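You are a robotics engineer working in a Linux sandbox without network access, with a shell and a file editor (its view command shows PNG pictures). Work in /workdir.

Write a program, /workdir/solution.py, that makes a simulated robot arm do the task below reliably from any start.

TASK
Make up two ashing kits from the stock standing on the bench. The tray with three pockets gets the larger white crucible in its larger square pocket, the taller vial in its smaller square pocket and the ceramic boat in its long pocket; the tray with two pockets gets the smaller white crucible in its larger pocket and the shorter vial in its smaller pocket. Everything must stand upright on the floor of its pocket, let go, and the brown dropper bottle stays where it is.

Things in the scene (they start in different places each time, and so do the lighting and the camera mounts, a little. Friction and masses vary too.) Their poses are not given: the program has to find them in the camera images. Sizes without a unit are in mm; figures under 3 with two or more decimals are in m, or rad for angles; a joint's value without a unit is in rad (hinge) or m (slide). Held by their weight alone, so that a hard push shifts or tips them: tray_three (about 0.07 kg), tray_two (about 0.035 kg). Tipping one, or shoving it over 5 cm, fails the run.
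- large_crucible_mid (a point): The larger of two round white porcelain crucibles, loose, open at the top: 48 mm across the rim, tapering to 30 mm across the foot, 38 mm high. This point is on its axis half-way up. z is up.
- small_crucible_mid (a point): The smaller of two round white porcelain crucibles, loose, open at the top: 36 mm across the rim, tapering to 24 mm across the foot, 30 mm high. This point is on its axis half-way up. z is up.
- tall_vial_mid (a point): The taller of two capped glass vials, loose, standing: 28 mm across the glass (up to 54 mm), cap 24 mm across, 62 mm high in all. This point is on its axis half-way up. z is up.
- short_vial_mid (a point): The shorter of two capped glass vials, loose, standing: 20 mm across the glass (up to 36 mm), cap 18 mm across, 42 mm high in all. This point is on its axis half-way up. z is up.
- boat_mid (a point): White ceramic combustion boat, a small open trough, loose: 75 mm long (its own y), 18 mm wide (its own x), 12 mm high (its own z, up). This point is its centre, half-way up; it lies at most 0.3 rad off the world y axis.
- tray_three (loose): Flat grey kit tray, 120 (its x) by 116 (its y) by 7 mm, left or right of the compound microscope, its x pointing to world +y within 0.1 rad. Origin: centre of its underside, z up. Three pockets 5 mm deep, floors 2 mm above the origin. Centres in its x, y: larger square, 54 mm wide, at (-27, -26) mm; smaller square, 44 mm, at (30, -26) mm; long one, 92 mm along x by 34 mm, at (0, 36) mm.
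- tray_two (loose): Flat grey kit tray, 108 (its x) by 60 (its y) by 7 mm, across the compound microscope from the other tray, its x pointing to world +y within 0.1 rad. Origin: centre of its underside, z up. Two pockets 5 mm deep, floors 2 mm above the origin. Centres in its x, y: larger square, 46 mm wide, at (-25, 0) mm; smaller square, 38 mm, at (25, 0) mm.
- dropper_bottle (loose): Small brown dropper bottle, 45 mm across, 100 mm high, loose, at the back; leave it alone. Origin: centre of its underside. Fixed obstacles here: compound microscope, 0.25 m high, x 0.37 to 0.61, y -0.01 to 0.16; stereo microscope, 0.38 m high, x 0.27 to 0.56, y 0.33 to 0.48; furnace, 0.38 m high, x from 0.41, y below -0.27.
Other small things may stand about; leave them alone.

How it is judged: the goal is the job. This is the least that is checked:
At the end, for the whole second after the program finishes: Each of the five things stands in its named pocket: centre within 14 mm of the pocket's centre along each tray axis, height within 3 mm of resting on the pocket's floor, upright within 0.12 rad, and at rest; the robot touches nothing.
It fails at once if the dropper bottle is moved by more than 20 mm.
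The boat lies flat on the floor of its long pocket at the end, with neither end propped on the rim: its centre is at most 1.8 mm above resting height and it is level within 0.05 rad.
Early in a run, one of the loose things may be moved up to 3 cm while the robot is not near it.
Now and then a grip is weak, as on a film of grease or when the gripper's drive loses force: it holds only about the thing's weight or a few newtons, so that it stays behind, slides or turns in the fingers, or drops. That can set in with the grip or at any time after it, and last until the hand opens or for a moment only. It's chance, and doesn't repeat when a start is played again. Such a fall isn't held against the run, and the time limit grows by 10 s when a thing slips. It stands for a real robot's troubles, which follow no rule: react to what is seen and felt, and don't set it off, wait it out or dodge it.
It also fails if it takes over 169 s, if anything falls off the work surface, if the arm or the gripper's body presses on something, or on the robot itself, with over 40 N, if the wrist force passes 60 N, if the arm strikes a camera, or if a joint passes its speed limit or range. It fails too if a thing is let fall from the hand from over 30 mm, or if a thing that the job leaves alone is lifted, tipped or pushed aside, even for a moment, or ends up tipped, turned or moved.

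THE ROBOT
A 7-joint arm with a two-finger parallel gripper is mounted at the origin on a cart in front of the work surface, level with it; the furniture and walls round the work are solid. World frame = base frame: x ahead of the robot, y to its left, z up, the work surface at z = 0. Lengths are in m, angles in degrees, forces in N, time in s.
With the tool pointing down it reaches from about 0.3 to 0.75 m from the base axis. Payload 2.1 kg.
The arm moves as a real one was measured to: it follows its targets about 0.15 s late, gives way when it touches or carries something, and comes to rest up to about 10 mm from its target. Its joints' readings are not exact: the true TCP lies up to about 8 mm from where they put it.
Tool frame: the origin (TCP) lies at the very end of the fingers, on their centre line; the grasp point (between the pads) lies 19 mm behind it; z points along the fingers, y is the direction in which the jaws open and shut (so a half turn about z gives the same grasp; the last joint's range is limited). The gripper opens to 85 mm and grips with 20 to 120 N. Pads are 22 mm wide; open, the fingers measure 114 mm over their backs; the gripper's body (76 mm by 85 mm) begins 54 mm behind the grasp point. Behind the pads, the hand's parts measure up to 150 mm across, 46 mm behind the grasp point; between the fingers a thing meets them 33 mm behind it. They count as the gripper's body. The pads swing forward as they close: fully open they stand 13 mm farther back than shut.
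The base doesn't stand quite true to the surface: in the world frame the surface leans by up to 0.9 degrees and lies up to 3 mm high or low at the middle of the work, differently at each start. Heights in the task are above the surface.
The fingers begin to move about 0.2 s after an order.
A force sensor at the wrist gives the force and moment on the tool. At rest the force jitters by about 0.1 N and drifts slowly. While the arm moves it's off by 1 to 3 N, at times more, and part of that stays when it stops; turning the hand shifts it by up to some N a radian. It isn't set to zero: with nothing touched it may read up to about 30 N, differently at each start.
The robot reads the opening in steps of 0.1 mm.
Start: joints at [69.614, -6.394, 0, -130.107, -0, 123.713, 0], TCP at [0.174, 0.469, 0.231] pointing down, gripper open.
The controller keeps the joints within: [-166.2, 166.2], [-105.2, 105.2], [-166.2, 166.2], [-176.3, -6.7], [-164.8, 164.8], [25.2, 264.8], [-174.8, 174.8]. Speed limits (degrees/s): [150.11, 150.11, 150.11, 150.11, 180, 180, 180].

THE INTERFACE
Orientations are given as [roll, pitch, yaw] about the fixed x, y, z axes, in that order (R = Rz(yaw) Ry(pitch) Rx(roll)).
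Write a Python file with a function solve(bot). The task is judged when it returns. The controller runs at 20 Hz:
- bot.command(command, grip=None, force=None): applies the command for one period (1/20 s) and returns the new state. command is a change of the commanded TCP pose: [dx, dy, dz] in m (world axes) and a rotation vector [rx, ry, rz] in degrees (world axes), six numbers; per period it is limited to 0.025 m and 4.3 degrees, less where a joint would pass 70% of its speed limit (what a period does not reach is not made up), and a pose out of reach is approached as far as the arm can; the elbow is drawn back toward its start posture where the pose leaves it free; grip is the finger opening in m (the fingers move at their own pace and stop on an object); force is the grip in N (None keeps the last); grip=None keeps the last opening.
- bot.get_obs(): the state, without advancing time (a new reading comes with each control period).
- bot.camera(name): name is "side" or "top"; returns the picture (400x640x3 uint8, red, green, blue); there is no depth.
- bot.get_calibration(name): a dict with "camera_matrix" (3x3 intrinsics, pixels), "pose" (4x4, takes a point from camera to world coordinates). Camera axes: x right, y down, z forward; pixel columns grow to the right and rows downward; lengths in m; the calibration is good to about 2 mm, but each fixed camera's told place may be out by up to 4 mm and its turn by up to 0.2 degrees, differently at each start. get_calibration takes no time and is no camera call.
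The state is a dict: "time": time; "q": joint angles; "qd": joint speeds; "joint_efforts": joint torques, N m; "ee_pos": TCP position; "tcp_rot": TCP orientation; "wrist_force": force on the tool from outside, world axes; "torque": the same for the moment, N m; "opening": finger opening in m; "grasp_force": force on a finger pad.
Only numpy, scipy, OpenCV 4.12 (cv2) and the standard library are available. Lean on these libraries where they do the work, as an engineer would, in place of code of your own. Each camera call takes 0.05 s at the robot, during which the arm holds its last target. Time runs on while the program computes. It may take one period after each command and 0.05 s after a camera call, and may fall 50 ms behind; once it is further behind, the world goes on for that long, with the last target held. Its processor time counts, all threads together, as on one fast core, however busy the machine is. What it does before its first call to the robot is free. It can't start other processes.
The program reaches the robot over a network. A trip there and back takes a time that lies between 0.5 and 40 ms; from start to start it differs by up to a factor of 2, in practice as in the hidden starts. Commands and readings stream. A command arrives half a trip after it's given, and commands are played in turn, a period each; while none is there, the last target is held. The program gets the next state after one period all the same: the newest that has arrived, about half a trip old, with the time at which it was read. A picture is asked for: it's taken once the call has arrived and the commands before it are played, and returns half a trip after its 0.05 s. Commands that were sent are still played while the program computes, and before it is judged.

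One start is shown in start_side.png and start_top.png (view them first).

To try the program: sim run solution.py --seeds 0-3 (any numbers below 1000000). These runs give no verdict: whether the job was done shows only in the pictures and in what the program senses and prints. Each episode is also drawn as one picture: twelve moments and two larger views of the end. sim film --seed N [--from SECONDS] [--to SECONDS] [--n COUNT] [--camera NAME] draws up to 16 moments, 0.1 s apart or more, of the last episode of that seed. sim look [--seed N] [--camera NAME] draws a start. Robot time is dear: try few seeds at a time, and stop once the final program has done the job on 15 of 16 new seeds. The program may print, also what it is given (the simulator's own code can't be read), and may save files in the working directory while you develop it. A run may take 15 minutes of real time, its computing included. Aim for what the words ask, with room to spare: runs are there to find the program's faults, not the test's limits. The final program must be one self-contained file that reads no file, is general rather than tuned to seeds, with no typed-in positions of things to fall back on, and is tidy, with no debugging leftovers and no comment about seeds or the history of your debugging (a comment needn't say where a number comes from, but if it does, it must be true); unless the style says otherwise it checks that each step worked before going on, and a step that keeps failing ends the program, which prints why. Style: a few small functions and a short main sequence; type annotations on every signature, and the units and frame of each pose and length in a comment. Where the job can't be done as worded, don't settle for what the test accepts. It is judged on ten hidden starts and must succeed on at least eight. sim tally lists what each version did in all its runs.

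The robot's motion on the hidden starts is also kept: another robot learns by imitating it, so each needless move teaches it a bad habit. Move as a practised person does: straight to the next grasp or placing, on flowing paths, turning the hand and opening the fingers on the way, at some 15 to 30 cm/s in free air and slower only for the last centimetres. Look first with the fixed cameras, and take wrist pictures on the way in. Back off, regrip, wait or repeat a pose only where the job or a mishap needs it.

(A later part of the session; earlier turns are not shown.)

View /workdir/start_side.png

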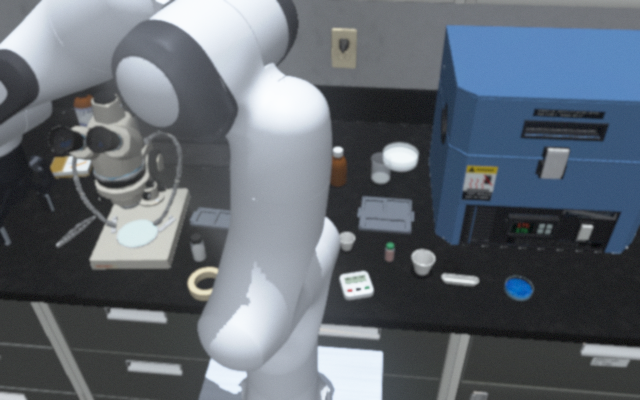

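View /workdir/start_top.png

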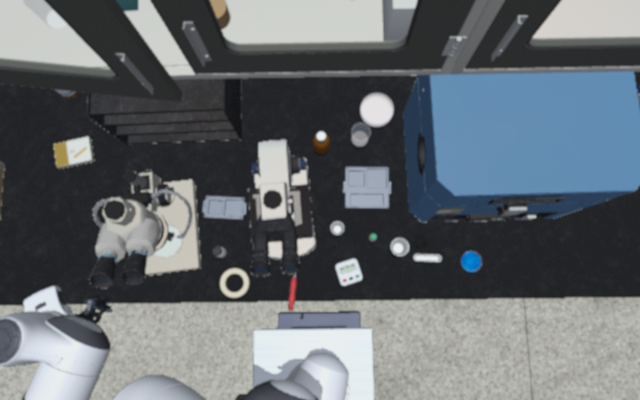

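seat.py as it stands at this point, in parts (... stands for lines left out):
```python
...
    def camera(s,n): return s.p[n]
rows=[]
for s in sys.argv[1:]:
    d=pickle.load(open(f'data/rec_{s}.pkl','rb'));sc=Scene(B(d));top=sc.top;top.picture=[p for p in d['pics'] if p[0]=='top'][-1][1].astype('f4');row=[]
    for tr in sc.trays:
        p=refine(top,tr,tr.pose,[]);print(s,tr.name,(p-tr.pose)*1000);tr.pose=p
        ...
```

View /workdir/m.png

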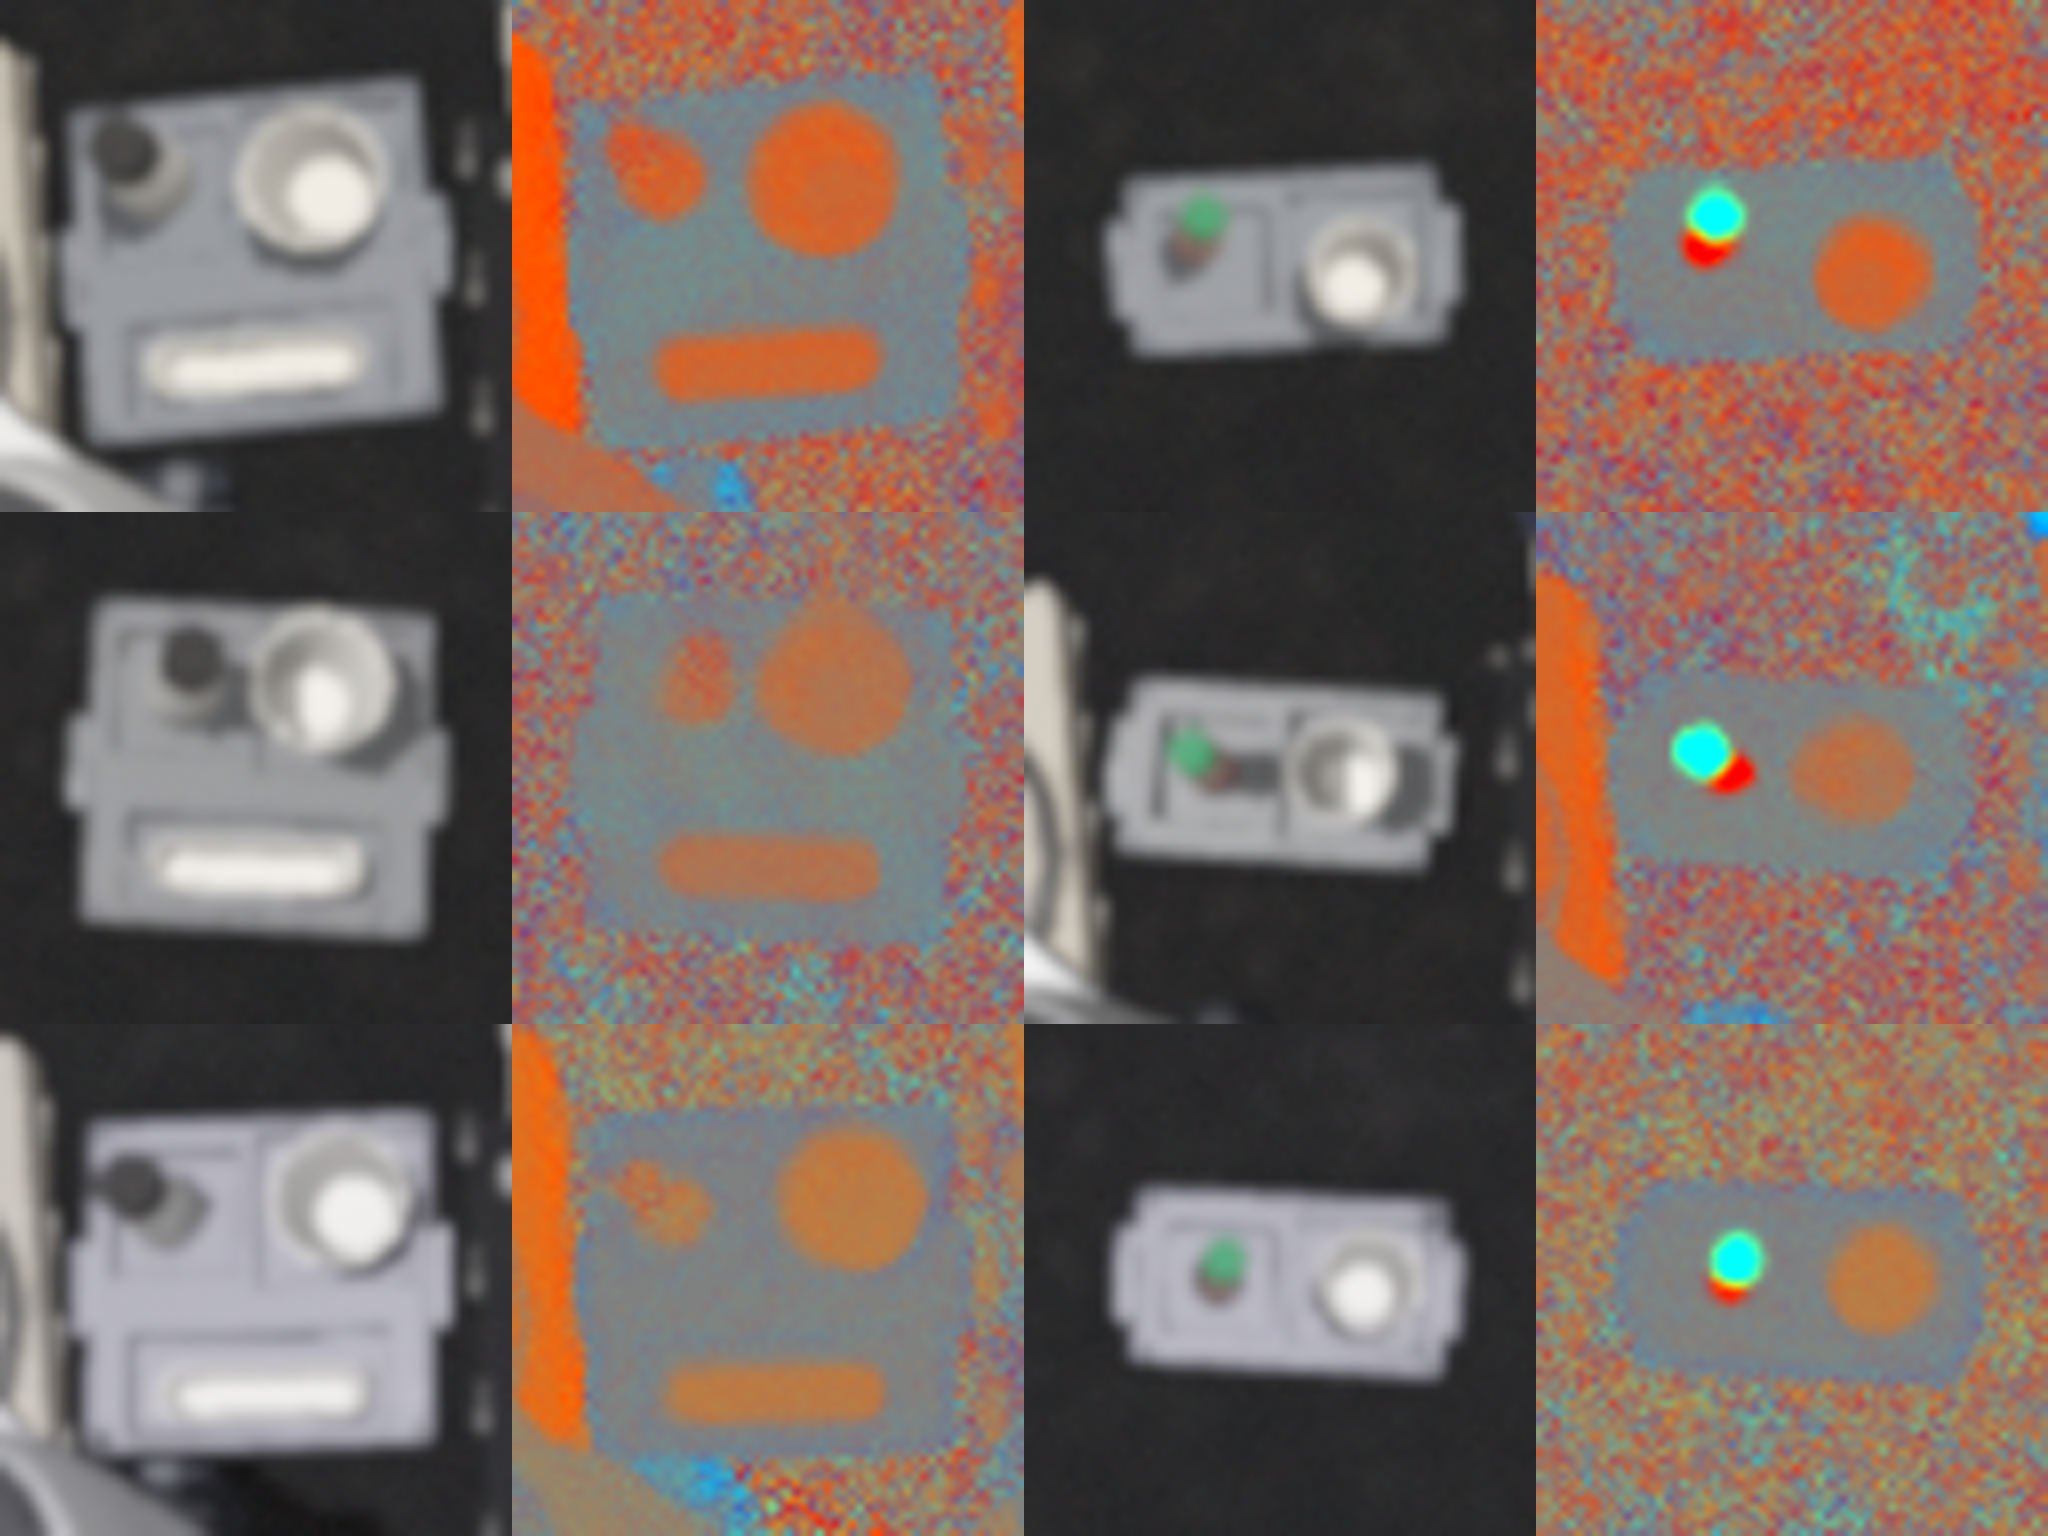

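```bash
cd /workdir; cat > main.py <<'E'
"""Make up two ashing kits: stand five loose things in the pockets of two trays.

Lengths are in m, angles in rad and forces in N, unless a comment says otherwise. "World" is the
world frame as the top camera sees it; Arm.bias ties the arm's readings to it.
"""
from __future__ import annotations

import itertools
from collections import deque
from dataclasses import dataclass, field
from typing import Any, Iterator

import cv2
import numpy as np
from scipy.optimize import least_squares
from scipy.spatial import cKDTree
from scipy.spatial.transform import Rotation
from scipy.special import expit

cv2.setNumThreads(1)
Array = np.ndarray
Part = tuple[Array, tuple[int, int, int]]  # points on a convex solid (thing's frame, m), its rough RGB
UP = np.array([0.0, 0.0, 1.0])
TOOL_LENGTH = 0.2804                    # from the level of the sixth joint to the TCP, m
CAP_BEHIND, CAP_RADIUS = 0.350, 0.032   # the dark cap on the wrist: behind the TCP, and its radius, m
PICK_GAP, RELEASE_GAP = 0.024, 0.012    # finger opening beyond a thing's width, m
TRIES = 4                               # for each thing


class Mishap(Exception):
    """A step went wrong and is to be tried again."""


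class Failure(Exception):
    """The job cannot go on."""


# ---------------------------------------------------------------- the things
# A thing's pose is [x, y, z, yaw, tilt x, tilt y]: the centre of its underside in the world frame
# (m), its turn about its own axis, and the world rotation vector that then tips it over (rad).

BENCH, GREY, GLASS = (40, 40, 42), (160, 163, 175), (62, 65, 65)
WHITE, SHADED = (215, 213, 210), (178, 176, 173)
# The open bench either side of the compound microscope: low and high world (x, y), m.
AISLES = np.array([[[0.29, 0.17], [0.58, 0.31]], [[0.27, -0.39], [0.61, -0.01]]])


def cone(d0: float, z0: float, d1: float, z1: float) -> Array:
    """Points (m) on a round solid, d0 across at height z0 and d1 across at z1 (all mm)."""
    turn = np.linspace(0, 2 * np.pi, 16, endpoint=False)
    return np.array([[d / 2 * np.cos(a), d / 2 * np.sin(a), z]
                     for d, z in ((d0, z0), (d1, z1)) for a in turn]) / 1000


def block(dx: float, dy: float, z0: float, z1: float) -> Array:
    """Corners (m) of a box dx by dy, from height z0 to z1 (all mm)."""
    return np.array(list(itertools.product((-dx / 2, dx / 2), (-dy / 2, dy / 2), (z0, z1)))) / 1000


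@dataclass(eq=False)
class Thing:
    """A loose thing or a tray."""
    name: str
    parts: list[Part]                          # as they look; later ones hide earlier ones
    yaws: tuple[float, ...] = (0.0,)           # world yaws to search; just one if it is round
    width: float = 0.0                         # between the jaws, m
    hold: float = 0.0                          # height of the TCP over its underside when gripped, m
    tray: Thing | None = None
    pocket: tuple[float, float] = (0.0, 0.0)   # centre of its pocket, tray frame, m
    room: float = 0.0                          # width of that pocket, m
    foot: float = 0.0                          # width of its underside, m
    tries: int = 0
    pose: Array = field(default_factory=lambda: np.zeros(6))

    @property
    def height(self) -> float:
        return float(max(points[:, 2].max() for points, _ in self.parts))

    @property
    def is_round(self) -> bool:
        return len(self.yaws) == 1

    def solids(self, pose: Array) -> list[Array]:
        """World points of each part, with the thing at pose."""
        turn = cv2.Rodrigues(np.append(pose[4:], 0))[0] @ cv2.Rodrigues(pose[3] * UP)[0]
        return [points @ turn.T + pose[:3] for points, _ in self.parts]

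    def home(self) -> Array:
        """The thing's pose when it stands in the middle of its pocket."""
        yaw = self.tray.pose[3]
        centre = self.tray.pose[:3] + Rotation.from_euler("z", yaw).apply([*self.pocket, 0.002])
        return np.array([*centre, yaw - np.pi / 2, 0, 0])


def make_things() -> tuple[list[Thing], list[Thing]]:
    """The trays and the stock, not yet located."""
    yaws = (1.49, 1.57, 1.65)
    three = Thing("three-pocket tray", [(block(132, 34, 4, 7), GREY), (block(120, 116, 0, 7), GREY)], yaws)
    two = Thing("two-pocket tray", [(block(120, 34, 4, 7), GREY), (block(108, 60, 0, 7), GREY)], yaws)
    return [three, two], [
        Thing("large crucible", [(cone(30, 0, 51, 38), SHADED), (cone(27, 3, 27, 4), WHITE)],
              width=0.048, hold=0.020, tray=three, pocket=(-0.027, -0.026), room=0.054, foot=0.030),
        Thing("small crucible", [(cone(24, 0, 39, 30), SHADED), (cone(20, 3, 20, 4), WHITE)],
              width=0.036, hold=0.015, tray=two, pocket=(-0.025, 0.0), room=0.046, foot=0.024),
        Thing("tall vial", [(cone(28, 0, 28, 54), GLASS), (cone(25, 2, 25, 33), (146, 144, 142)),
                            (cone(24, 54, 24, 62), (66, 65, 66))],
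              width=0.028, hold=0.026, tray=three, pocket=(0.030, -0.026), room=0.044, foot=0.028),
        Thing("short vial", [(cone(20, 0, 20, 36), GLASS), (cone(17, 2, 17, 25), (125, 97, 98)),
                             (cone(17, 36, 17, 42), (78, 160, 115))],
              width=0.020, hold=0.017, tray=two, pocket=(0.025, 0.0), room=0.038, foot=0.020),
        Thing("boat", [(block(18, 75, 0, 12), WHITE)], (-0.3, -0.15, 0.0, 0.15, 0.3),
              width=0.018, hold=0.006, tray=three, pocket=(0.0, 0.036), room=0.034, foot=0.018),
    ]


# ---------------------------------------------------------------- seeing

class Camera:
    """A fixed pinhole camera and its latest picture."""

    def __init__(self, bot: Any, name: str) -> None:
        self.bot, self.name = bot, name
        calibration = bot.get_calibration(name)
        pose = np.array(calibration["pose"])
        self.centre = pose[:3, 3]  # world, m
        self.matrix = np.array(calibration["camera_matrix"]) @ pose[:3, :3].T  # world ray to pixel
        self.snap()

    def snap(self) -> None:
        self.picture = self.bot.camera(self.name).astype(np.float32)

    def project(self, points: Array) -> Array:
        """Pixels (column, row) of world points."""
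        rays = (points - self.centre) @ self.matrix.T
        return rays[..., :2] / rays[..., 2:]

    def on_plane(self, pixel: Array, z: float) -> Array:
        """The world point at height z that is seen at a pixel."""
        ray = np.linalg.solve(self.matrix, np.append(pixel, 1))
        return self.centre + ray * (z - self.centre[2]) / ray[2]

    def window(self, solids: list[Array]) -> Array:
        """The grid of pixels (rows x columns x 2) round world solids, with a narrow margin."""
        pixels = self.project(np.vstack(solids))
        low, high = np.round(pixels.min(0)) - 3, np.round(pixels.max(0)) + 4
        return np.dstack(np.meshgrid(np.arange(low[0], high[0]), np.arange(low[1], high[1])))

    def read(self, pixels: Array) -> Array:
        """The picture's RGB at a grid of pixels."""
        return cv2.remap(self.picture, pixels.astype(np.float32), None, cv2.INTER_LINEAR)

    def layers(self, solids: list[Array], pixels: Array) -> Array:
        """The share of each pixel filled by the ground and by each solid, later ones in front."""
        shares = [np.ones(pixels.shape[:-1])]
        for solid in solids:
            hull = cv2.convexHull(self.project(solid).astype(np.float32))[:, 0]
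            normals = unit((np.roll(hull, -1, 0) - hull)[:, ::-1] * [1, -1])
            outside = (pixels @ normals.T - (normals * hull).sum(1)).max(-1)  # in pixels
            cover = expit(-outside / 0.55)                                    # the lens's blur
            shares = [share * (1 - cover) for share in shares] + [cover]
        return np.stack(shares, -1)

    def erase(self, solids: list[Array]) -> None:
        """Paint bench over world solids in the picture."""
        grid = self.window(solids)
        columns, rows = grid[self.layers(solids, grid)[..., 0] < 0.995].astype(int).T
        self.picture[rows, columns] = BENCH


def unit(vectors: Array) -> Array:
    return vectors / np.linalg.norm(vectors, axis=-1, keepdims=True)


def around(pose: Array, reach: float) -> Array:
    """The area (low and high world x, y) within reach of a pose, m."""
    return pose[:2] + [[-reach], [reach]]


def contrast(picture: Array, on_tray: bool) -> Array:
    """What sets a thing off from its ground: its hue on a tray, its silhouette on the dark bench."""
    return picture - 0.9 * picture.mean(-1, keepdims=True) if on_tray else np.minimum(picture, 140)


def match(camera: Camera, thing: Thing, pose: Array, area: Array, on_tray: bool = False) -> tuple[float, Array]:
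    """Slide a drawing of the thing at pose over an area; returns the best correlation and its pose."""
    solids = thing.solids(pose)
    grid = camera.window(solids)
    colours = [GREY if on_tray else BENCH] + [GREY if on_tray and rgb == GLASS else rgb for _, rgb in thing.parts]
    drawing = np.sqrt(camera.layers(solids, grid) @ np.square(colours)).astype(np.float32)
    middle = solids[0].mean(0)
    anchor = camera.project(middle) - grid[0, 0]
    corners = camera.project(np.array([[x, y, middle[2]] for x in area[:, 0] for y in area[:, 1]]))
    low = np.maximum(corners.min(0) - anchor, 0).astype(int)
    high = (corners.max(0) - anchor).astype(int) + grid.shape[1::-1] + 1
    patch = camera.picture[low[1]:high[1], low[0]:high[0]]
    scores = cv2.matchTemplate(contrast(patch, on_tray), contrast(drawing, on_tray), cv2.TM_CCOEFF_NORMED)
    _, score, _, at = cv2.minMaxLoc(scores)
    return score, pose + [*camera.on_plane(low + at + anchor, middle[2]) - middle, 0, 0, 0]


def refine(camera: Camera, thing: Thing, pose: Array, on_tray: bool = False) -> Array:
    """The pose at which the thing's outline best fits the picture; on a tray its tilt is fitted too."""
    grid = camera.window(thing.solids(pose))
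    near = camera.layers(thing.solids(pose), grid)[..., 0] < 0.998
    pixels, seen = grid[near], camera.read(grid)[near]
    behind = thing.tray.solids(thing.tray.pose) if on_tray else []
    slender = on_tray and thing.height > 2 * thing.foot
    free = np.diag([0.001, 0.001, 0, 0.02, 0.03, 0.03])[[True, True, False, not thing.is_round, slender, slender]]

    def misfit(steps: Array) -> Array:
        shares = camera.layers(behind + thing.solids(pose + (steps - 1) @ free), pixels)
        colours = np.linalg.solve(shares.T @ shares + 1e-3 * np.eye(shares.shape[1]), shares.T @ seen ** 2)
        drawn = np.sqrt(np.abs(shares @ colours))
        if on_tray:  # shadows change the brightness, not the hue
            drawn *= (seen.sum(1) / drawn.sum(1))[:, None] ** 0.9
        return (drawn - seen).ravel()

    fit = least_squares(misfit, np.ones(len(free)), loss="soft_l1", f_scale=10, diff_step=0.05, max_nfev=7)
    return pose + (fit.x - 1) @ free


def search(camera: Camera, thing: Thing, yaws: Array) -> tuple[float, Array]:
    """The best correlation and pose of a thing standing anywhere on the open bench."""
    hits = []
    for area, yaw in itertools.product(AISLES, yaws):
        _, pose = match(camera, thing, np.array([*area.mean(0), 0, yaw, 0, 0]), area)
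        hits.append(match(camera, thing, pose, around(pose, 0.005)))
    return max(hits, key=lambda hit: hit[0])


def wrist_offset(camera: Camera, tcp: Array, tool: Array) -> Array | None:
    """Where the camera sees the wrist's round cap, less where the joints put it (world, m).

    tcp (m) and tool are the TCP's position and rotation matrix by the joint readings.
    """
    turn = np.linspace(0, 2 * np.pi, 48, endpoint=False)
    spokes = np.column_stack([np.cos(turn), np.sin(turn)])
    centre = np.zeros(2)  # along the tool's x and y, m
    for reach in (0.016, 0.004):
        points = centre + spokes[:, None] * (CAP_RADIUS + np.arange(-reach, reach, 0.0005))[:, None]
        light = camera.read(camera.project(tcp - CAP_BEHIND * tool[:, 2] + points @ tool[:, :2].T)).min(-1)
        rise = np.gradient(cv2.GaussianBlur(light ** 2, (9, 1), 2), axis=1)
        edge = points[np.arange(len(turn)), rise.argmax(1)][rise.max(1) > 600]
        if len(edge) < 20:
            return None
        fit = least_squares(lambda at: np.linalg.norm(edge - at, axis=1) - CAP_RADIUS, centre,
                            loss="cauchy", f_scale=0.001, max_nfev=12)
        centre = fit.x
    return tool[:, :2] @ centre * [1, 1, 0] if np.median(np.abs(fit.fun)) < 0.0012 else None


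class Scene:
    """What the cameras know of the bench."""

    def __init__(self, bot: Any) -> None:
        self.side, self.top = Camera(bot, "side"), Camera(bot, "top")
        self.trays, self.stock = make_things()
        self.waiting = list(self.stock)  # the things still to be placed
        self.find_all()
        grid = np.dstack(np.meshgrid(np.arange(0.24, 0.62, 0.004), np.arange(-0.45, 0.36, 0.004), [0.015]))
        self.clutter = grid[self.top.read(self.top.project(grid)).max(-1) > 130]  # whatever else is there
        shifts = [shift for thing in self.stock if (shift := self.sighting(self.side, thing)) is not None]
        self.side_shift = np.median(shifts or [np.zeros(6)], axis=0)  # a pose from the side less from the top

    def find_all(self) -> None:
        """Locate trays and stock, the surest first, erasing each from the top picture."""
        hits = {thing: search(self.top, thing, thing.yaws) for thing in self.trays + self.stock}
        while hits:
            thing = max(hits, key=lambda other: hits[other][0])
            score, pose = hits.pop(thing)
            if score < 0.8:
                raise Failure(f"cannot see the {thing.name}")
            thing.pose = refine(self.top, thing, pose)
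            self.top.erase(thing.solids(thing.pose))
            hits.update({other: search(self.top, other, other.yaws) for other, (_, at) in hits.items()
                         if np.linalg.norm(at[:2] - pose[:2]) < 0.05})

    def sighting(self, camera: Camera, thing: Thing) -> Array | None:
        """The pose at which the camera sees the thing, less its known pose; None if it is hidden."""
        score, pose = match(camera, thing, thing.pose, around(thing.pose, 0.04))
        return refine(camera, thing, pose) - thing.pose if score > 0.9 else None

    def follow(self, thing: Thing) -> bool:
        """Update the thing's pose if the latest pictures show it moved; False if both hide it."""
        for camera, offset, noise in ((self.top, 0.0, 0.0015), (self.side, self.side_shift, 0.007)):
            shift = self.sighting(camera, thing)
            if shift is not None:
                if np.linalg.norm((shift - offset)[:2]) > noise:
                    print('   moved', thing.name, camera.name, ((shift - offset)*1000).round(1))  #DBG
                    thing.pose = thing.pose + shift - offset
                return True
        return False

    def find_on_tray(self, thing: Thing) -> bool:
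        """Look for the thing at its pocket in the top picture, and update its pose if it is there."""
        score, pose = match(self.top, thing, thing.home(), around(thing.home(), 0.02), on_tray=True)
        print('   on tray', thing.name, round(score, 2), end=' ')  #DBG
        if score > 0.6:
            thing.pose = refine(self.top, thing, pose, on_tray=True)
        print(((thing.pose - thing.home())*1000).round(1))  #DBG
        return score > 0.6

    def find_on_bench(self, thing: Thing) -> bool:
        """Look for the thing all over the bench in the top picture, and update its pose if it is there."""
        for other in self.waiting:
            if other is not thing and self.follow(other):
                self.top.erase(other.solids(other.pose))
        score, pose = search(self.top, thing, thing.yaws if thing.is_round else np.arange(-1.5, 1.6, 0.15))
        print('   on bench', thing.name, round(score, 2), (pose*1000).round())  #DBG
        if score > 0.9:
            thing.pose = refine(self.top, thing, pose)
        return score > 0.9


def seated(thing: Thing) -> bool:
    """Whether the thing's pose has it upright and within the walls of its pocket."""
    error = thing.pose - thing.home()
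    off_centre = np.abs(Rotation.from_euler("z", -thing.tray.pose[3]).apply(error[:3])[:2]).max()
    return off_centre < (thing.room - thing.foot) / 2 + 0.001 and np.linalg.norm(error[4:]) < 0.16


# ---------------------------------------------------------------- planning
# A hand pose is [x, y, z, yaw, lean]: the TCP in the world frame (m), the hand's turn about the
# vertical (0: jaws along world x) and its lean about the jaw axis (positive: wrist toward -y), rad.

# The fixed obstacles as boxes (low and high world corner, m): the stated ones, refined from the
# pictures and by touch. The stereo microscope has a margin on the side that the forearm passes.
OBSTACLES = np.array([
    [[0.345, -0.01, 0.0], [0.61, 0.16, 0.175]],    # compound microscope: foot and stage
    [[0.39, 0.035, 0.0], [0.61, 0.115, 0.315]],    # its body
    [[0.27, 0.322, 0.0], [0.37, 0.48, 0.38]],      # stereo microscope: front
    [[0.37, 0.338, 0.0], [0.56, 0.48, 0.38]],      # its back
    [[0.425, -0.80, 0.0], [0.90, -0.27, 0.38]],    # furnace
    [[0.41, -0.80, 0.0], [0.90, -0.40, 0.38]],     # its door
    [[0.28, 0.015, 0.30], [0.36, 0.115, 0.365]],   # compound microscope's eyepieces
])
LEFT_GATE, RIGHT_GATE = [0.41, 0.21, 0.375], [0.41, -0.07, 0.375]  # world TCP, to cross that microscope
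CARRY_Z = 0.115  # world TCP height that takes a held thing over the others, m


def on_left(pose: Array) -> bool:
    """Whether a world pose is in the aisle between the microscopes."""
    return bool(pose[1] > OBSTACLES[0, :, 1].mean())


def raised(hand: Array, height: float) -> Array:
    """The hand pose moved up by height, m."""
    return hand + [0, 0, height, 0, 0]


def tool_rotation(hands: Array) -> Rotation:
    """The tool's orientation in the world frame at hand poses."""
    return Rotation.from_euler("xz", hands[..., [4, 3]]) * Rotation.from_euler("xz", [np.pi, np.pi / 2])


def arm_balls(hands: Array, opening: float) -> tuple[Array, Array]:
    """Balls that cover forearm, wrist and gripper: world centres (hand poses x balls x 3) and radii, m."""
    tcp = hands[:, :3]
    across, jaw, down = tool_rotation(hands).as_matrix().transpose(2, 0, 1)
    head = wrist = tcp - TOOL_LENGTH * down
    for _ in range(4):  # the elbow is taken to stay in the upright plane through the wrist
        out, rise = np.linalg.norm(wrist[:, :2], axis=1, keepdims=True), wrist[:, 2:] - 0.333
        span = np.hypot(out, rise)
        bend = np.arccos(((0.393 ** 2 + span ** 2 - 0.327 ** 2) / (2 * 0.393 * span)).clip(-1, 1))
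        dip = bend + 0.21 - np.arctan2(rise, out)
        forearm = np.cos(dip) * wrist * [1, 1, 0] / out - np.sin(dip) * UP
        left = unit(np.cross(forearm, down))
        wrist = head - 0.088 * np.cross(down, left)
    balls = [(wrist + 0.08 * left, 0.052), (wrist + 0.085 * left - 0.08 * forearm, 0.038), (wrist, 0.056),
             (head - 0.04 * down, 0.044), (head + 0.03 * down, 0.046), (head + 0.08 * down, 0.045),
             (head + 0.08 * down + 0.04 * (across + jaw), 0.033), (tcp - 0.11 * down, 0.042)]
    for side in (-jaw, jaw):
        balls += [(tcp - 0.07 * down + (0.04 + opening / 6) * side, 0.02),
                  (tcp - 0.035 * down + (0.006 + opening / 2) * side, 0.013),
                  (tcp - 0.01 * down + opening / 2 * side, 0.012)]
    return np.stack([centre for centre, _ in balls], 1), np.array([radius for _, radius in balls])


def awkwardness(hands: Array, opening: float, others: cKDTree) -> Array:
    """For each hand pose, a cost that grows as the arm nears obstacles, other things or its own limits."""
    centres, radii = arm_balls(hands, opening)
    beyond = np.maximum(OBSTACLES[:, 0] - centres[..., None, :], centres[..., None, :] - OBSTACLES[:, 1])
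    gaps = np.linalg.norm(beyond.clip(0), axis=-1) + beyond.max(-1).clip(None, 0) - radii[:, None]
    # The eyepieces lie outside the stated obstacle, so they count least where room is short.
    gaps[..., -1] = np.maximum(gaps[..., -1], gaps[..., -1] / 6 + 0.004)
    gaps = np.minimum(gaps.min(-1), others.query(centres, distance_upper_bound=0.08)[0] - radii)
    # Leaning in toward the base would straighten the wrist into its singularity.
    head = hands[:, :3] - tool_rotation(hands).apply(TOOL_LENGTH * UP)
    cramped = ((0.41 - np.hypot(head[:, 0], head[:, 1])).clip(0) / 0.02) ** 2
    last_joint = np.arctan2(hands[:, 1], hands[:, 0]) - np.pi / 2 - hands[:, 3] - 1.6 * hands[:, 4]  # roughly
    return np.exp(-gaps / 0.008).sum(1) + cramped + 100 * (last_joint < -2.8)


def plan_grip(scene: Scene, thing: Thing) -> tuple[Array, Array]:
    """Hand poses to pick and to place a thing with the most room, turned and leaning no more than needed.

    The lean is the same at both ends, so that the thing stays upright.
    """
    others = [solid for other in scene.stock if other is not thing for solid in other.solids(other.pose)]
    tree = cKDTree(np.vstack([scene.clutter, *others]))
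    leans = np.radians(np.arange(-8, 23, 2))
    turns = np.radians(np.arange(-36, 37, 9) if thing.is_round else [0])
    ends, costs = [], []
    for pose, gap in ((thing.pose, PICK_GAP), (thing.home(), RELEASE_GAP)):
        yaw = 0.0 if thing.is_round else pose[3]
        hands = np.array([[*pose[:3], yaw + turn, lean] for lean in leans for turn in turns])
        aside = min(0.014, thing.height - thing.hold) * np.tan(hands[:, 4])  # centres the pads, not their tips
        hands[:, :3] += aside[:, None] * Rotation.from_euler("z", hands[:, 3:4]).apply([0, 1, 0]) + thing.hold * UP
        cost = awkwardness(hands, thing.width + gap, tree) + 1.2 * (hands[:, 3] - yaw) ** 2 + 2 * hands[:, 4] ** 2
        ends.append(hands.reshape(len(leans), -1, 5))
        costs.append(cost.reshape(len(leans), -1))
    best = (costs[0].min(1) + costs[1].min(1)).argmin()
    return ends[0][best, costs[0][best].argmin()], ends[1][best, costs[1][best].argmin()]


def route(start: Array, goal: Array) -> Array:
    """The hand poses to pass through from start to the carrying height over goal."""
    crossing = on_left(start) != on_left(goal)

    def way_out(end: Array, other: Array) -> list[list[float]]:
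        """Up from one end and, if it is in front of the furnace, round the furnace's corner."""
        hands = [[*end[:2], max(end[2], CARRY_Z), *end[3:]]]
        if end[1] < -0.22 < other[1]:
            lean = min(end[4], (end[4] + 2 * other[4]) / 3)
            hands.append([min(end[0], 0.355), -0.18, 0.21 if crossing else CARRY_Z, end[3], lean])
        return hands

    out, back = way_out(start, goal), way_out(goal, start)[::-1]
    middle = [LEFT_GATE, RIGHT_GATE][::1 if on_left(start) else -1] if crossing else []
    if start[1] > 0.33:  # in front of the stereo microscope: round its corner
        middle = [[0.19, 0.26, 0.41], RIGHT_GATE] if crossing else [[0.19, 0.24, 0.21]]
    along = np.cumsum(np.linalg.norm(np.diff([out[-1][:3], *middle, back[0][:3]], axis=0), axis=1)) + 1e-9
    turned = [[*at, *start[3:] + (goal[3:] - start[3:]) * part] for at, part in zip(middle, along / along[-1])]
    return np.array(out + turned + back)


def plan_order(start: Array, things: list[Thing]) -> list[Thing]:
    """The nearest thing first, then the least empty travel; the low boat goes in before the tall vial."""
    def length(origin: Array, thing: Thing) -> float:
        hands = route(np.append(origin[:3], [0, 0]), np.append(thing.pose[:3], [0, 0]))
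        return float(np.linalg.norm(np.diff(hands, axis=0), axis=1).sum())

    def cost(order: tuple[Thing, ...]) -> tuple[bool, float, float]:
        names = [thing.name for thing in order]
        return (names.index("tall vial") < names.index("boat"), first[order[0]],
                sum(legs[leg] for leg in zip(order, order[1:])))

    first = {thing: length(start, thing) for thing in things}
    legs = {(a, b): length(a.home(), b) for a in things for b in things}
    return list(min(itertools.permutations(things), key=cost))


# ---------------------------------------------------------------- moving

PERIOD = 0.05                            # s
PICTURE_AGE = 0.055                      # when the camera call returns, s
FAST, NEAR, CREEP = 0.28, 0.12, 0.025    # in free air, close to things, feeling for contact, m/s
TURN_RATE = 0.9                          # rad/s
GRIP_FORCE = 30.0                        # N
BLEND = np.hanning(12)[1:-1] / np.hanning(12).sum()  # over ten periods: rounds corners, starts and stops
# The arm's modified Denavit-Hartenberg table: a (m), d (m), twist (degrees).
LINKS = [(0, 0.333, 0), (0, 0, -90), (0, 0.316, 90), (0.0825, 0, 90), (-0.0825, 0.384, -90), (0, 0, 90), (0.088, 0, 90)]
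# How the arm trails its target: assumed stiffnesses, with friction and damping estimated from logged motion.
JOINT_STIFFNESS = np.diag([40, 30, 50, 25, 35, 25, 10])      # N m/rad
TCP_STIFFNESS = np.diag([750, 750, 750, 15, 15, 15])         # N/m, N m/rad
FRICTION = np.array([0.7, 2.1, 0.6, 0.5, 0.7, 1.3, 0.3])     # N m
DAMPING = np.array([6, 9, 8, 3, 6, 4, 2])                    # N m s/rad
TRIM_LIMIT = np.repeat([0.012, 0.035], 3)                    # m, rad
TRACE = []  #DBG


def jacobian(q: Array) -> Array:
    """World twist of the TCP (m, rad) per turn of each joint (rad), at joint angles q (rad)."""
    frame, axes, origins = np.eye(4), [], []
    for (a, d, twist), angle in zip(LINKS, q):
        c, s, ct, st = np.cos(angle), np.sin(angle), np.cos(np.radians(twist)), np.sin(np.radians(twist))
        frame = frame @ [[c, -s, 0, a], [s * ct, c * ct, -st, -st * d], [s * st, c * st, ct, ct * d], [0, 0, 0, 1]]
        axes.append(frame[:3, 2])
        origins.append(frame[:3, 3])
    tcp = origins[-1] + TOOL_LENGTH * axes[-1]
    return np.vstack([np.cross(axes, tcp - origins).T, np.transpose(axes)])


def twist_to(hand: Array, position: Array, rotation: Rotation) -> Array:
    """The world shift (m) and rotation vector (rad) that take a TCP pose to a hand pose."""
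    return np.append(hand[:3] - position, (tool_rotation(hand) * rotation.inv()).as_rotvec())


class Arm:
    """Streams hand poses to the robot, smoothed, and makes up for the arm's following error."""

    def __init__(self, bot: Any) -> None:
        self.bot, self.obs = bot, bot.get_obs()
        self.bias = np.zeros(3)          # the TCP in the world less the TCP by the joint readings, m
        self.goal = np.array([*self.tcp, np.radians(self.obs["tcp_rot"][2] - 90), 0.0])  # hand pose
        self.recent = deque([self.goal] * len(BLEND), len(BLEND))  # the latest goals, less the bias
        self.hand = self.goal            # their blend
        self.due, self.pace = self.goal, np.zeros(5)  # where the lag alone would leave the hand; its rate
        self.clock = self.obs["time"]    # when it is due there, s
        self.sent = self.tcp, self.tool  # the commanded TCP pose
        self.sense = np.zeros(7)         # the way each joint last turned, -1 to 1
        self.trim = np.zeros(6)          # learnt from the following error: world twist (m, rad)
        self.opening = float(self.obs["opening"])  # as ordered, m
        self.holding: Thing | None = None

    @property
    def tcp(self) -> Array:
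        """The TCP's position by the joint readings, m."""
        return np.array(self.obs["ee_pos"])

    @property
    def tool(self) -> Rotation:
        return Rotation.from_euler("xyz", self.obs["tcp_rot"], degrees=True)

    def shortfall(self) -> Array:
        """The part of the following error that the arm's lag does not explain, as a world twist."""
        for _ in range(round((self.obs["time"] - self.clock) / 0.01)):
            self.pace = self.pace + 0.01 * (self.hand - self.due - 0.2 * self.pace) / 0.016
            self.due = self.due + 0.01 * self.pace
        self.clock = self.obs["time"]
        return twist_to(self.due, self.tcp, self.tool)

    def lead(self, motion: Array) -> Array:
        """The world twist that overcomes the joints' friction and evens out their lags, for a period's motion."""
        joints = jacobian(np.radians(self.obs["q"]))
        turn = np.linalg.pinv(joints) @ motion
        self.sense = np.clip(self.sense + turn / 0.001, -1, 1)
        stiffness = JOINT_STIFFNESS + joints.T @ TCP_STIFFNESS @ joints
        torque = FRICTION * self.sense + DAMPING * turn / PERIOD
        return joints @ np.linalg.solve(stiffness, torque) - 0.11 * motion / PERIOD

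    def step(self, learn: bool = True) -> None:
        """Play one period toward the goal; learn is False while the fingers may be touching something."""
        gain = 0.12 * learn / (1 + (np.linalg.norm(self.pace[:3]) / 0.1) ** 4)
        error = self.shortfall()
        self.trim = np.clip(self.trim + gain * error, -TRIM_LIMIT, TRIM_LIMIT)
        self.recent.append(self.goal - [*self.bias, 0, 0])
        last, self.hand = self.hand, BLEND @ np.array(self.recent)
        ahead = self.trim + self.lead(twist_to(self.hand, last[:3], tool_rotation(last)))
        position, rotation = self.hand[:3] + ahead[:3], Rotation.from_rotvec(ahead[3:]) * tool_rotation(self.hand)
        change = [*position - self.sent[0], *(rotation * self.sent[1].inv()).as_rotvec(degrees=True)]
        self.obs = self.bot.command(change, grip=self.opening, force=GRIP_FORCE)
        self.sent = position, rotation
        TRACE.append((self.clock, self.hand, error, self.tcp, self.trim))  #DBG
        if self.holding and self.obs["opening"] < self.holding.width - 0.009:
            raise Mishap("it slipped from the hand")

    def glide(self, hands: Array, speed: float) -> Iterator[None]:
        """Advance the goal through hand poses, a period at a time; the arm follows about 0.4 s behind."""
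        points = np.vstack([self.goal, hands])
        legs = np.diff(points, axis=0)
        times = np.maximum(np.linalg.norm(legs[:, :3], axis=1) / speed, np.abs(legs[:, 3:]).max(1) / TURN_RATE)
        times = np.append(0, np.cumsum(times))
        for now in np.linspace(0, times[-1], int(times[-1] / PERIOD) + 2)[1:]:
            self.goal = np.array([np.interp(now, times, column) for column in points.T])
            yield

    def move(self, hands: Array, speed: float) -> None:
        """Set off through hand poses at a speed (m/s); the next move blends in without a stop."""
        for _ in self.glide(hands, speed):
            self.step()

    def settle(self) -> None:
        """Let the arm catch up with the goal."""
        for _ in range(len(BLEND) + 3):
            self.step()

    def halt(self) -> None:
        """Stop at the height that the arm has reached."""
        self.goal = np.array([*self.goal[:2], self.tcp[2], *self.goal[3:]])
        self.hand = self.due = self.goal - [*self.bias, 0, 0]
        self.recent.extend([self.hand] * len(BLEND))
        self.pace = np.zeros(5)

    def lower(self, legs: list[tuple[Array, float]], push: float) -> bool:
        """Go down through (hand pose, speed) legs; stop and return True on meeting a push (N) from below."""
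        forces: list[float] = []
        for _ in itertools.chain(*(self.glide(hand, speed) for hand, speed in legs), range(len(BLEND))):
            self.step()
            forces.append(self.obs["wrist_force"][2])
            noise = 20 * abs(self.pace[2])  # the sensor is off by more at speed, N
            if len(forces) > 5 and min(forces[-2:]) > np.median(forces[-12:-2]) + push + noise:
                self.halt()
                return True
        return False

    def ease_up(self, height: float) -> None:
        """Rise slowly until the joints read that much higher, m."""
        level = self.tcp[2] + height
        for _ in self.glide(raised(self.goal, height + 0.02), CREEP):
            self.step()
            if self.tcp[2] > level:
                break
        self.halt()

    def await_fingers(self, before: float) -> float:
        """Hold still until the fingers have left the opening they had before and stopped; returns it, m."""
        for _ in range(20):
            last = self.obs["opening"]
            self.step(learn=False)
            now = self.obs["opening"]
            if abs(now - self.opening) < 0.002 or (abs(now - before) > 0.002 and abs(now - last) < 0.0005):
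                break
        return self.obs["opening"]


# ---------------------------------------------------------------- the job

def take_bearings(arm: Arm, scene: Scene) -> None:
    """Take a top picture on the way in, and tie the arm to it by the cap on its wrist."""
    scene.top.snap()
    arm.obs = arm.bot.get_obs()
    since = PICTURE_AGE * jacobian(np.radians(arm.obs["q"])) @ np.radians(arm.obs["qd"])
    offset = wrist_offset(scene.top, arm.tcp - since[:3], (Rotation.from_rotvec(-since[3:]) * arm.tool).as_matrix())
    print(f"   {arm.obs['time']:.2f} bias", None if offset is None else (offset[:2]*1000).round(1))  #DBG
    if offset is not None:
        arm.bias = offset


def work_fingers(arm: Arm, scene: Scene, opening: float) -> float:
    """Move the fingers to an opening (m), checking the bench meanwhile; returns where they stop."""
    before, arm.opening = arm.obs["opening"], opening
    arm.step(learn=False)
    scene.top.snap()
    scene.side.snap()
    empty_trays = [tray for tray in scene.trays if all(t in scene.waiting for t in scene.stock if t.tray is tray)]
    for thing in scene.waiting[1:] + empty_trays:
        scene.follow(thing)
    return arm.await_fingers(before)


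def pick(arm: Arm, scene: Scene, thing: Thing) -> Array:
    """Grip and lift a thing; returns the hand pose that will set it down, less its home position."""
    grip, release = plan_grip(scene, thing)
    print(thing.name, (grip[:3]*1000).round(), np.degrees(grip[3:]).round(), (release[:3]*1000).round(), np.degrees(release[3:]).round())  #DBG
    path = route(arm.goal, grip)
    arm.move(path[:1], FAST)
    arm.opening = thing.width + PICK_GAP
    arm.move(path[1:], FAST)
    arm.move(raised(grip, thing.height - thing.hold + 0.015), NEAR)
    take_bearings(arm, scene)
    if thing.is_round:
        if arm.lower([(grip, NEAR / 2)], 4.0) and arm.tcp[2] > grip[2] + 0.008:
            raise Mishap("a finger came down on it")
    else:  # the boat is too low to grip by sight alone: feel for the bench, then clear a pocket's rim
        if not arm.lower([(raised(grip, 0.012), NEAR), (raised(grip, -0.025), CREEP)], 1.5):
            raise Mishap("the fingers did not meet the bench")
        print('   touch', round(arm.tcp[2]*1000, 1))  #DBG
        arm.ease_up(0.006)
    width = work_fingers(arm, scene, 0.0)
    slack = arm.tcp + arm.bias - grip[:3]
    print(f"   {arm.obs['time']:.2f} gripped", round(width*1000, 1), round(arm.obs['grasp_force']), (slack*1000).round(1))  #DBG
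    if not -0.006 < width - thing.width < 0.002:
        raise Mishap(f"the fingers closed to {width * 1000:.0f} mm")
    arm.holding = thing
    arm.move(raised(arm.goal, 0.03), NEAR)
    # The jaws centre the thing along their own axis; across it and in height it keeps its offset.
    kept = Rotation.from_euler("z", -grip[3]).apply(slack) * [0, 1, 1]
    return release + [*Rotation.from_euler("z", release[3]).apply(kept) - thing.home()[:3], 0, 0]


def place(arm: Arm, scene: Scene, thing: Thing, hold: Array) -> None:
    """Set the held thing on the floor of its pocket, let go and rise clear; hold is what pick returned."""
    release = hold + [*thing.home()[:3], 0, 0]
    arm.move(route(arm.goal, release), FAST)
    arm.move(raised(release, 0.035), NEAR)
    take_bearings(arm, scene)
    if not arm.lower([(raised(release, 0.012), NEAR / 2), (raised(release, -0.025), CREEP)], 1.0):
        raise Mishap("it did not meet the tray")
    print(f"   {arm.obs['time']:.2f} placed", ((arm.tcp + arm.bias - release[:3])*1000).round(1), round(arm.obs['opening']*1000, 1), round(arm.obs['grasp_force']))  #DBG
    arm.holding, thing.pose = None, thing.home()
    # Round a narrow thing the fingertips may be inside the pocket, and must not open against its walls.
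    opening = thing.width + RELEASE_GAP if thing.width > 0.025 else thing.room - 0.0125
    if work_fingers(arm, scene, opening) < thing.width:
        raise Mishap("the fingers did not open")
    arm.move(raised(arm.goal, max(thing.height - thing.hold, 0.02) + 0.01), NEAR)


def look_from(arm: Arm, scene: Scene, spot: list[float]) -> None:
    """Move the TCP to a world spot (m), out of the way, and take both pictures."""
    arm.move(route(arm.goal, np.array([*spot, 0, 0])), FAST)
    arm.settle()
    scene.top.snap()
    scene.side.snap()


def find_again(arm: Arm, scene: Scene, thing: Thing) -> None:
    """Let go, get out of the cameras' way, and locate a thing that went astray."""
    arm.holding = None
    if arm.obs["opening"] > 0.008:
        work_fingers(arm, scene, max(arm.obs["opening"] + 0.005, arm.opening))
    arm.move(raised(arm.goal, 0.04), NEAR)
    for gate in [RIGHT_GATE, LEFT_GATE][::1 if on_left(arm.goal) else -1]:
        look_from(arm, scene, gate)
        if scene.find_on_bench(thing) or (on_left(gate) != on_left(thing.home()) and scene.find_on_tray(thing)):
            return
    raise Failure(f"the {thing.name} is not standing anywhere in sight")


def inspect(arm: Arm, scene: Scene) -> list[Thing]:
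    """Draw the hand back and look at both kits; returns the things that are not seated."""
    look_from(arm, scene, [0.32, 0.22 if on_left(arm.goal) else -0.17, 0.16])
    for tray in scene.trays:
        tray.pose = refine(scene.top, tray, tray.pose)
    missing = [thing for thing in scene.stock if not scene.find_on_tray(thing)]
    for thing in missing:
        find_again(arm, scene, thing)
    return [thing for thing in scene.stock if not seated(thing)]


def solve(bot: Any) -> None:
    try:
        scene, arm = Scene(bot), Arm(bot)
        scene.waiting = plan_order(arm.goal, scene.stock)
        while scene.waiting:
            thing = scene.waiting[0]
            thing.tries += 1
            if thing.tries > TRIES:
                raise Failure(f"the {thing.name} is not in its pocket after {TRIES} tries")
            try:
                place(arm, scene, thing, pick(arm, scene, thing))
            except Mishap as mishap:
                print(f"{thing.name}: {mishap}")
                find_again(arm, scene, thing)
            if seated(thing):
                scene.waiting = scene.waiting[1:] or inspect(arm, scene)
        print("Both kits are made up.")
    except Failure as failure:
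        print(f"Stopped: {failure}.")
E
cat > go.sh <<'E'
cat main.py tail.py > dev.py; sim run dev.py --seeds $1 > out.txt; grep -v -e bias -e REC -e drawn out.txt
awk '/^seed [0-9]+:/{s=$2;gsub(":","",s)} /REC/{print "mv",$2,"data/rec_"s".pkl"}' out.txt | sh
E
cat > seat.py <<'E'
import pickle,sys
from main import *
np.set_printoptions(precision=1,suppress=True,linewidth=200)
class B:
    def __init__(s,d): s.d=d;s.p={p[0]:p[1] for p in d['pics'][1::-1]}
    def get_calibration(s,n): return s.d['cal'][n]
    def camera(s,n): return s.p[n]
rows=[]
for s in sys.argv[1:]:
    d=pickle.load(open(f'data/rec_{s}.pkl','rb'));sc=Scene(B(d));top=sc.top;top.picture=[p for p in d['pics'] if p[0]=='top'][-1][1].astype('f4');row=[]
    for tr in sc.trays:
        p=refine(top,tr,tr.pose);print(s,tr.name,(p-tr.pose)*1000);tr.pose=p
        c=top.project(tr.pose[:3]).round().astype(int)-[32,32];im=cv2.resize(top.picture[c[1]:c[1]+64,c[0]:c[0]+64,::-1].astype('u1'),None,fx=8,fy=8,interpolation=cv2.INTER_CUBIC)
        for t in sc.stock:
            if t.tray is tr and sc.find_on_tray(t):
                for so in t.solids(t.pose): cv2.polylines(im,[cv2.convexHull(((top.project(so)-c+.5)*8*16-8).astype('i4'))],True,(0,0,255),1,cv2.LINE_AA,4)
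        row+=[im]
    rows.append(np.hstack(row))
rows+=[rows[0]*0]*(len(rows)%2);cv2.imwrite('m.png',np.vstack([np.hstack(rows[i:i+2]) for i in range(0,len(rows),2)]))
E
python3 seat.py 1 2 3 0
```

View /workdir/m.png

```text
1 three-pocket tray [ 1.4  0.5  0.  -4.4  0.   0. ]
   on tray large crucible 0.85 [-6.1 -1.3  0.   0.   0.   0. ]
   on tray tall vial 0.65 [ 4.8  2.7  0.   0.  16.3  4.2]
   on tray boat 0.9 [ -1.1   0.7  -0.  -27.2   0.    0. ]
1 two-pocket tray [-2.7  0.7  0.  56.6  0.   0. ]
   on tray small crucible 0.79 [-11.3   1.2   0.    0.    0.    0. ]
   on tray short vial 0.89 [ 10.2   5.   -0.    0.  -12.7 -39.6]
2 three-pocket tray [0.2 0.  0.  3.7 0.  0. ]
   on tray large crucible 0.55 [-192.   438.2   -2.    80.3    0.     0. ]
   on tray tall vial 0.71 [ -0.3  -4.5   0.    0.  -11.2 -54.1]
   on tray boat 0.81 [-2.   0.3 -0.  27.4  0.   0. ]
2 two-pocket tray [-0.  0.  0. -0.  0.  0.]
   on tray small crucible 0.62 [-2.6 -5.   0.   0.   0.   0. ]
   on tray short vial 0.92 [ -0.7  -2.2  -0.    0.   -8.3 -12.9]
3 three-pocket tray [-0.4  0.   0.   4.   0.   0. ]
   on tray large crucible 0.72 [-3.5 -7.3  0.   0.   0.   0. ]
   on tray tall vial 0.65 [  0.2   1.9   0.    0.  -29.3 -39.7]
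   on tray boat 0.86 [ -4.2  -1.9  -0.  -13.5   0.    0. ]
3 two-pocket tray [-0.   0.   0.  -0.1  0.   0. ]
   on tray small crucible 0.81 [-3.7 -1.6  0.   0.   0.   0. ]
   on tray short vial 0.96 [ -1.8  -0.   -0.    0.   -5.4 -11. ]
0 three-pocket tray [ 1.  -5.8  0.  88.1  0.   0. ]
   on tray large crucible 0.24 [-207.8  -42.6   -2.    12.4    0.     0. ]
   on tray tall vial 0.13 [-146.8   66.    -2.    12.4    0.     0. ]
   on tray boat 0.13 [-148.8  427.4   -2.   119.7    0.     0. ]
0 two-pocket tray [-0.   0.1  0.  -0.2  0.   0. ]
   on tray small crucible 0.05 [-106.  -403.8   -2.   -41.6    0.     0. ]
   on tray short vial 0.96 [ -1.3  -1.4  -0.    0.   32.4 -26.1]
```

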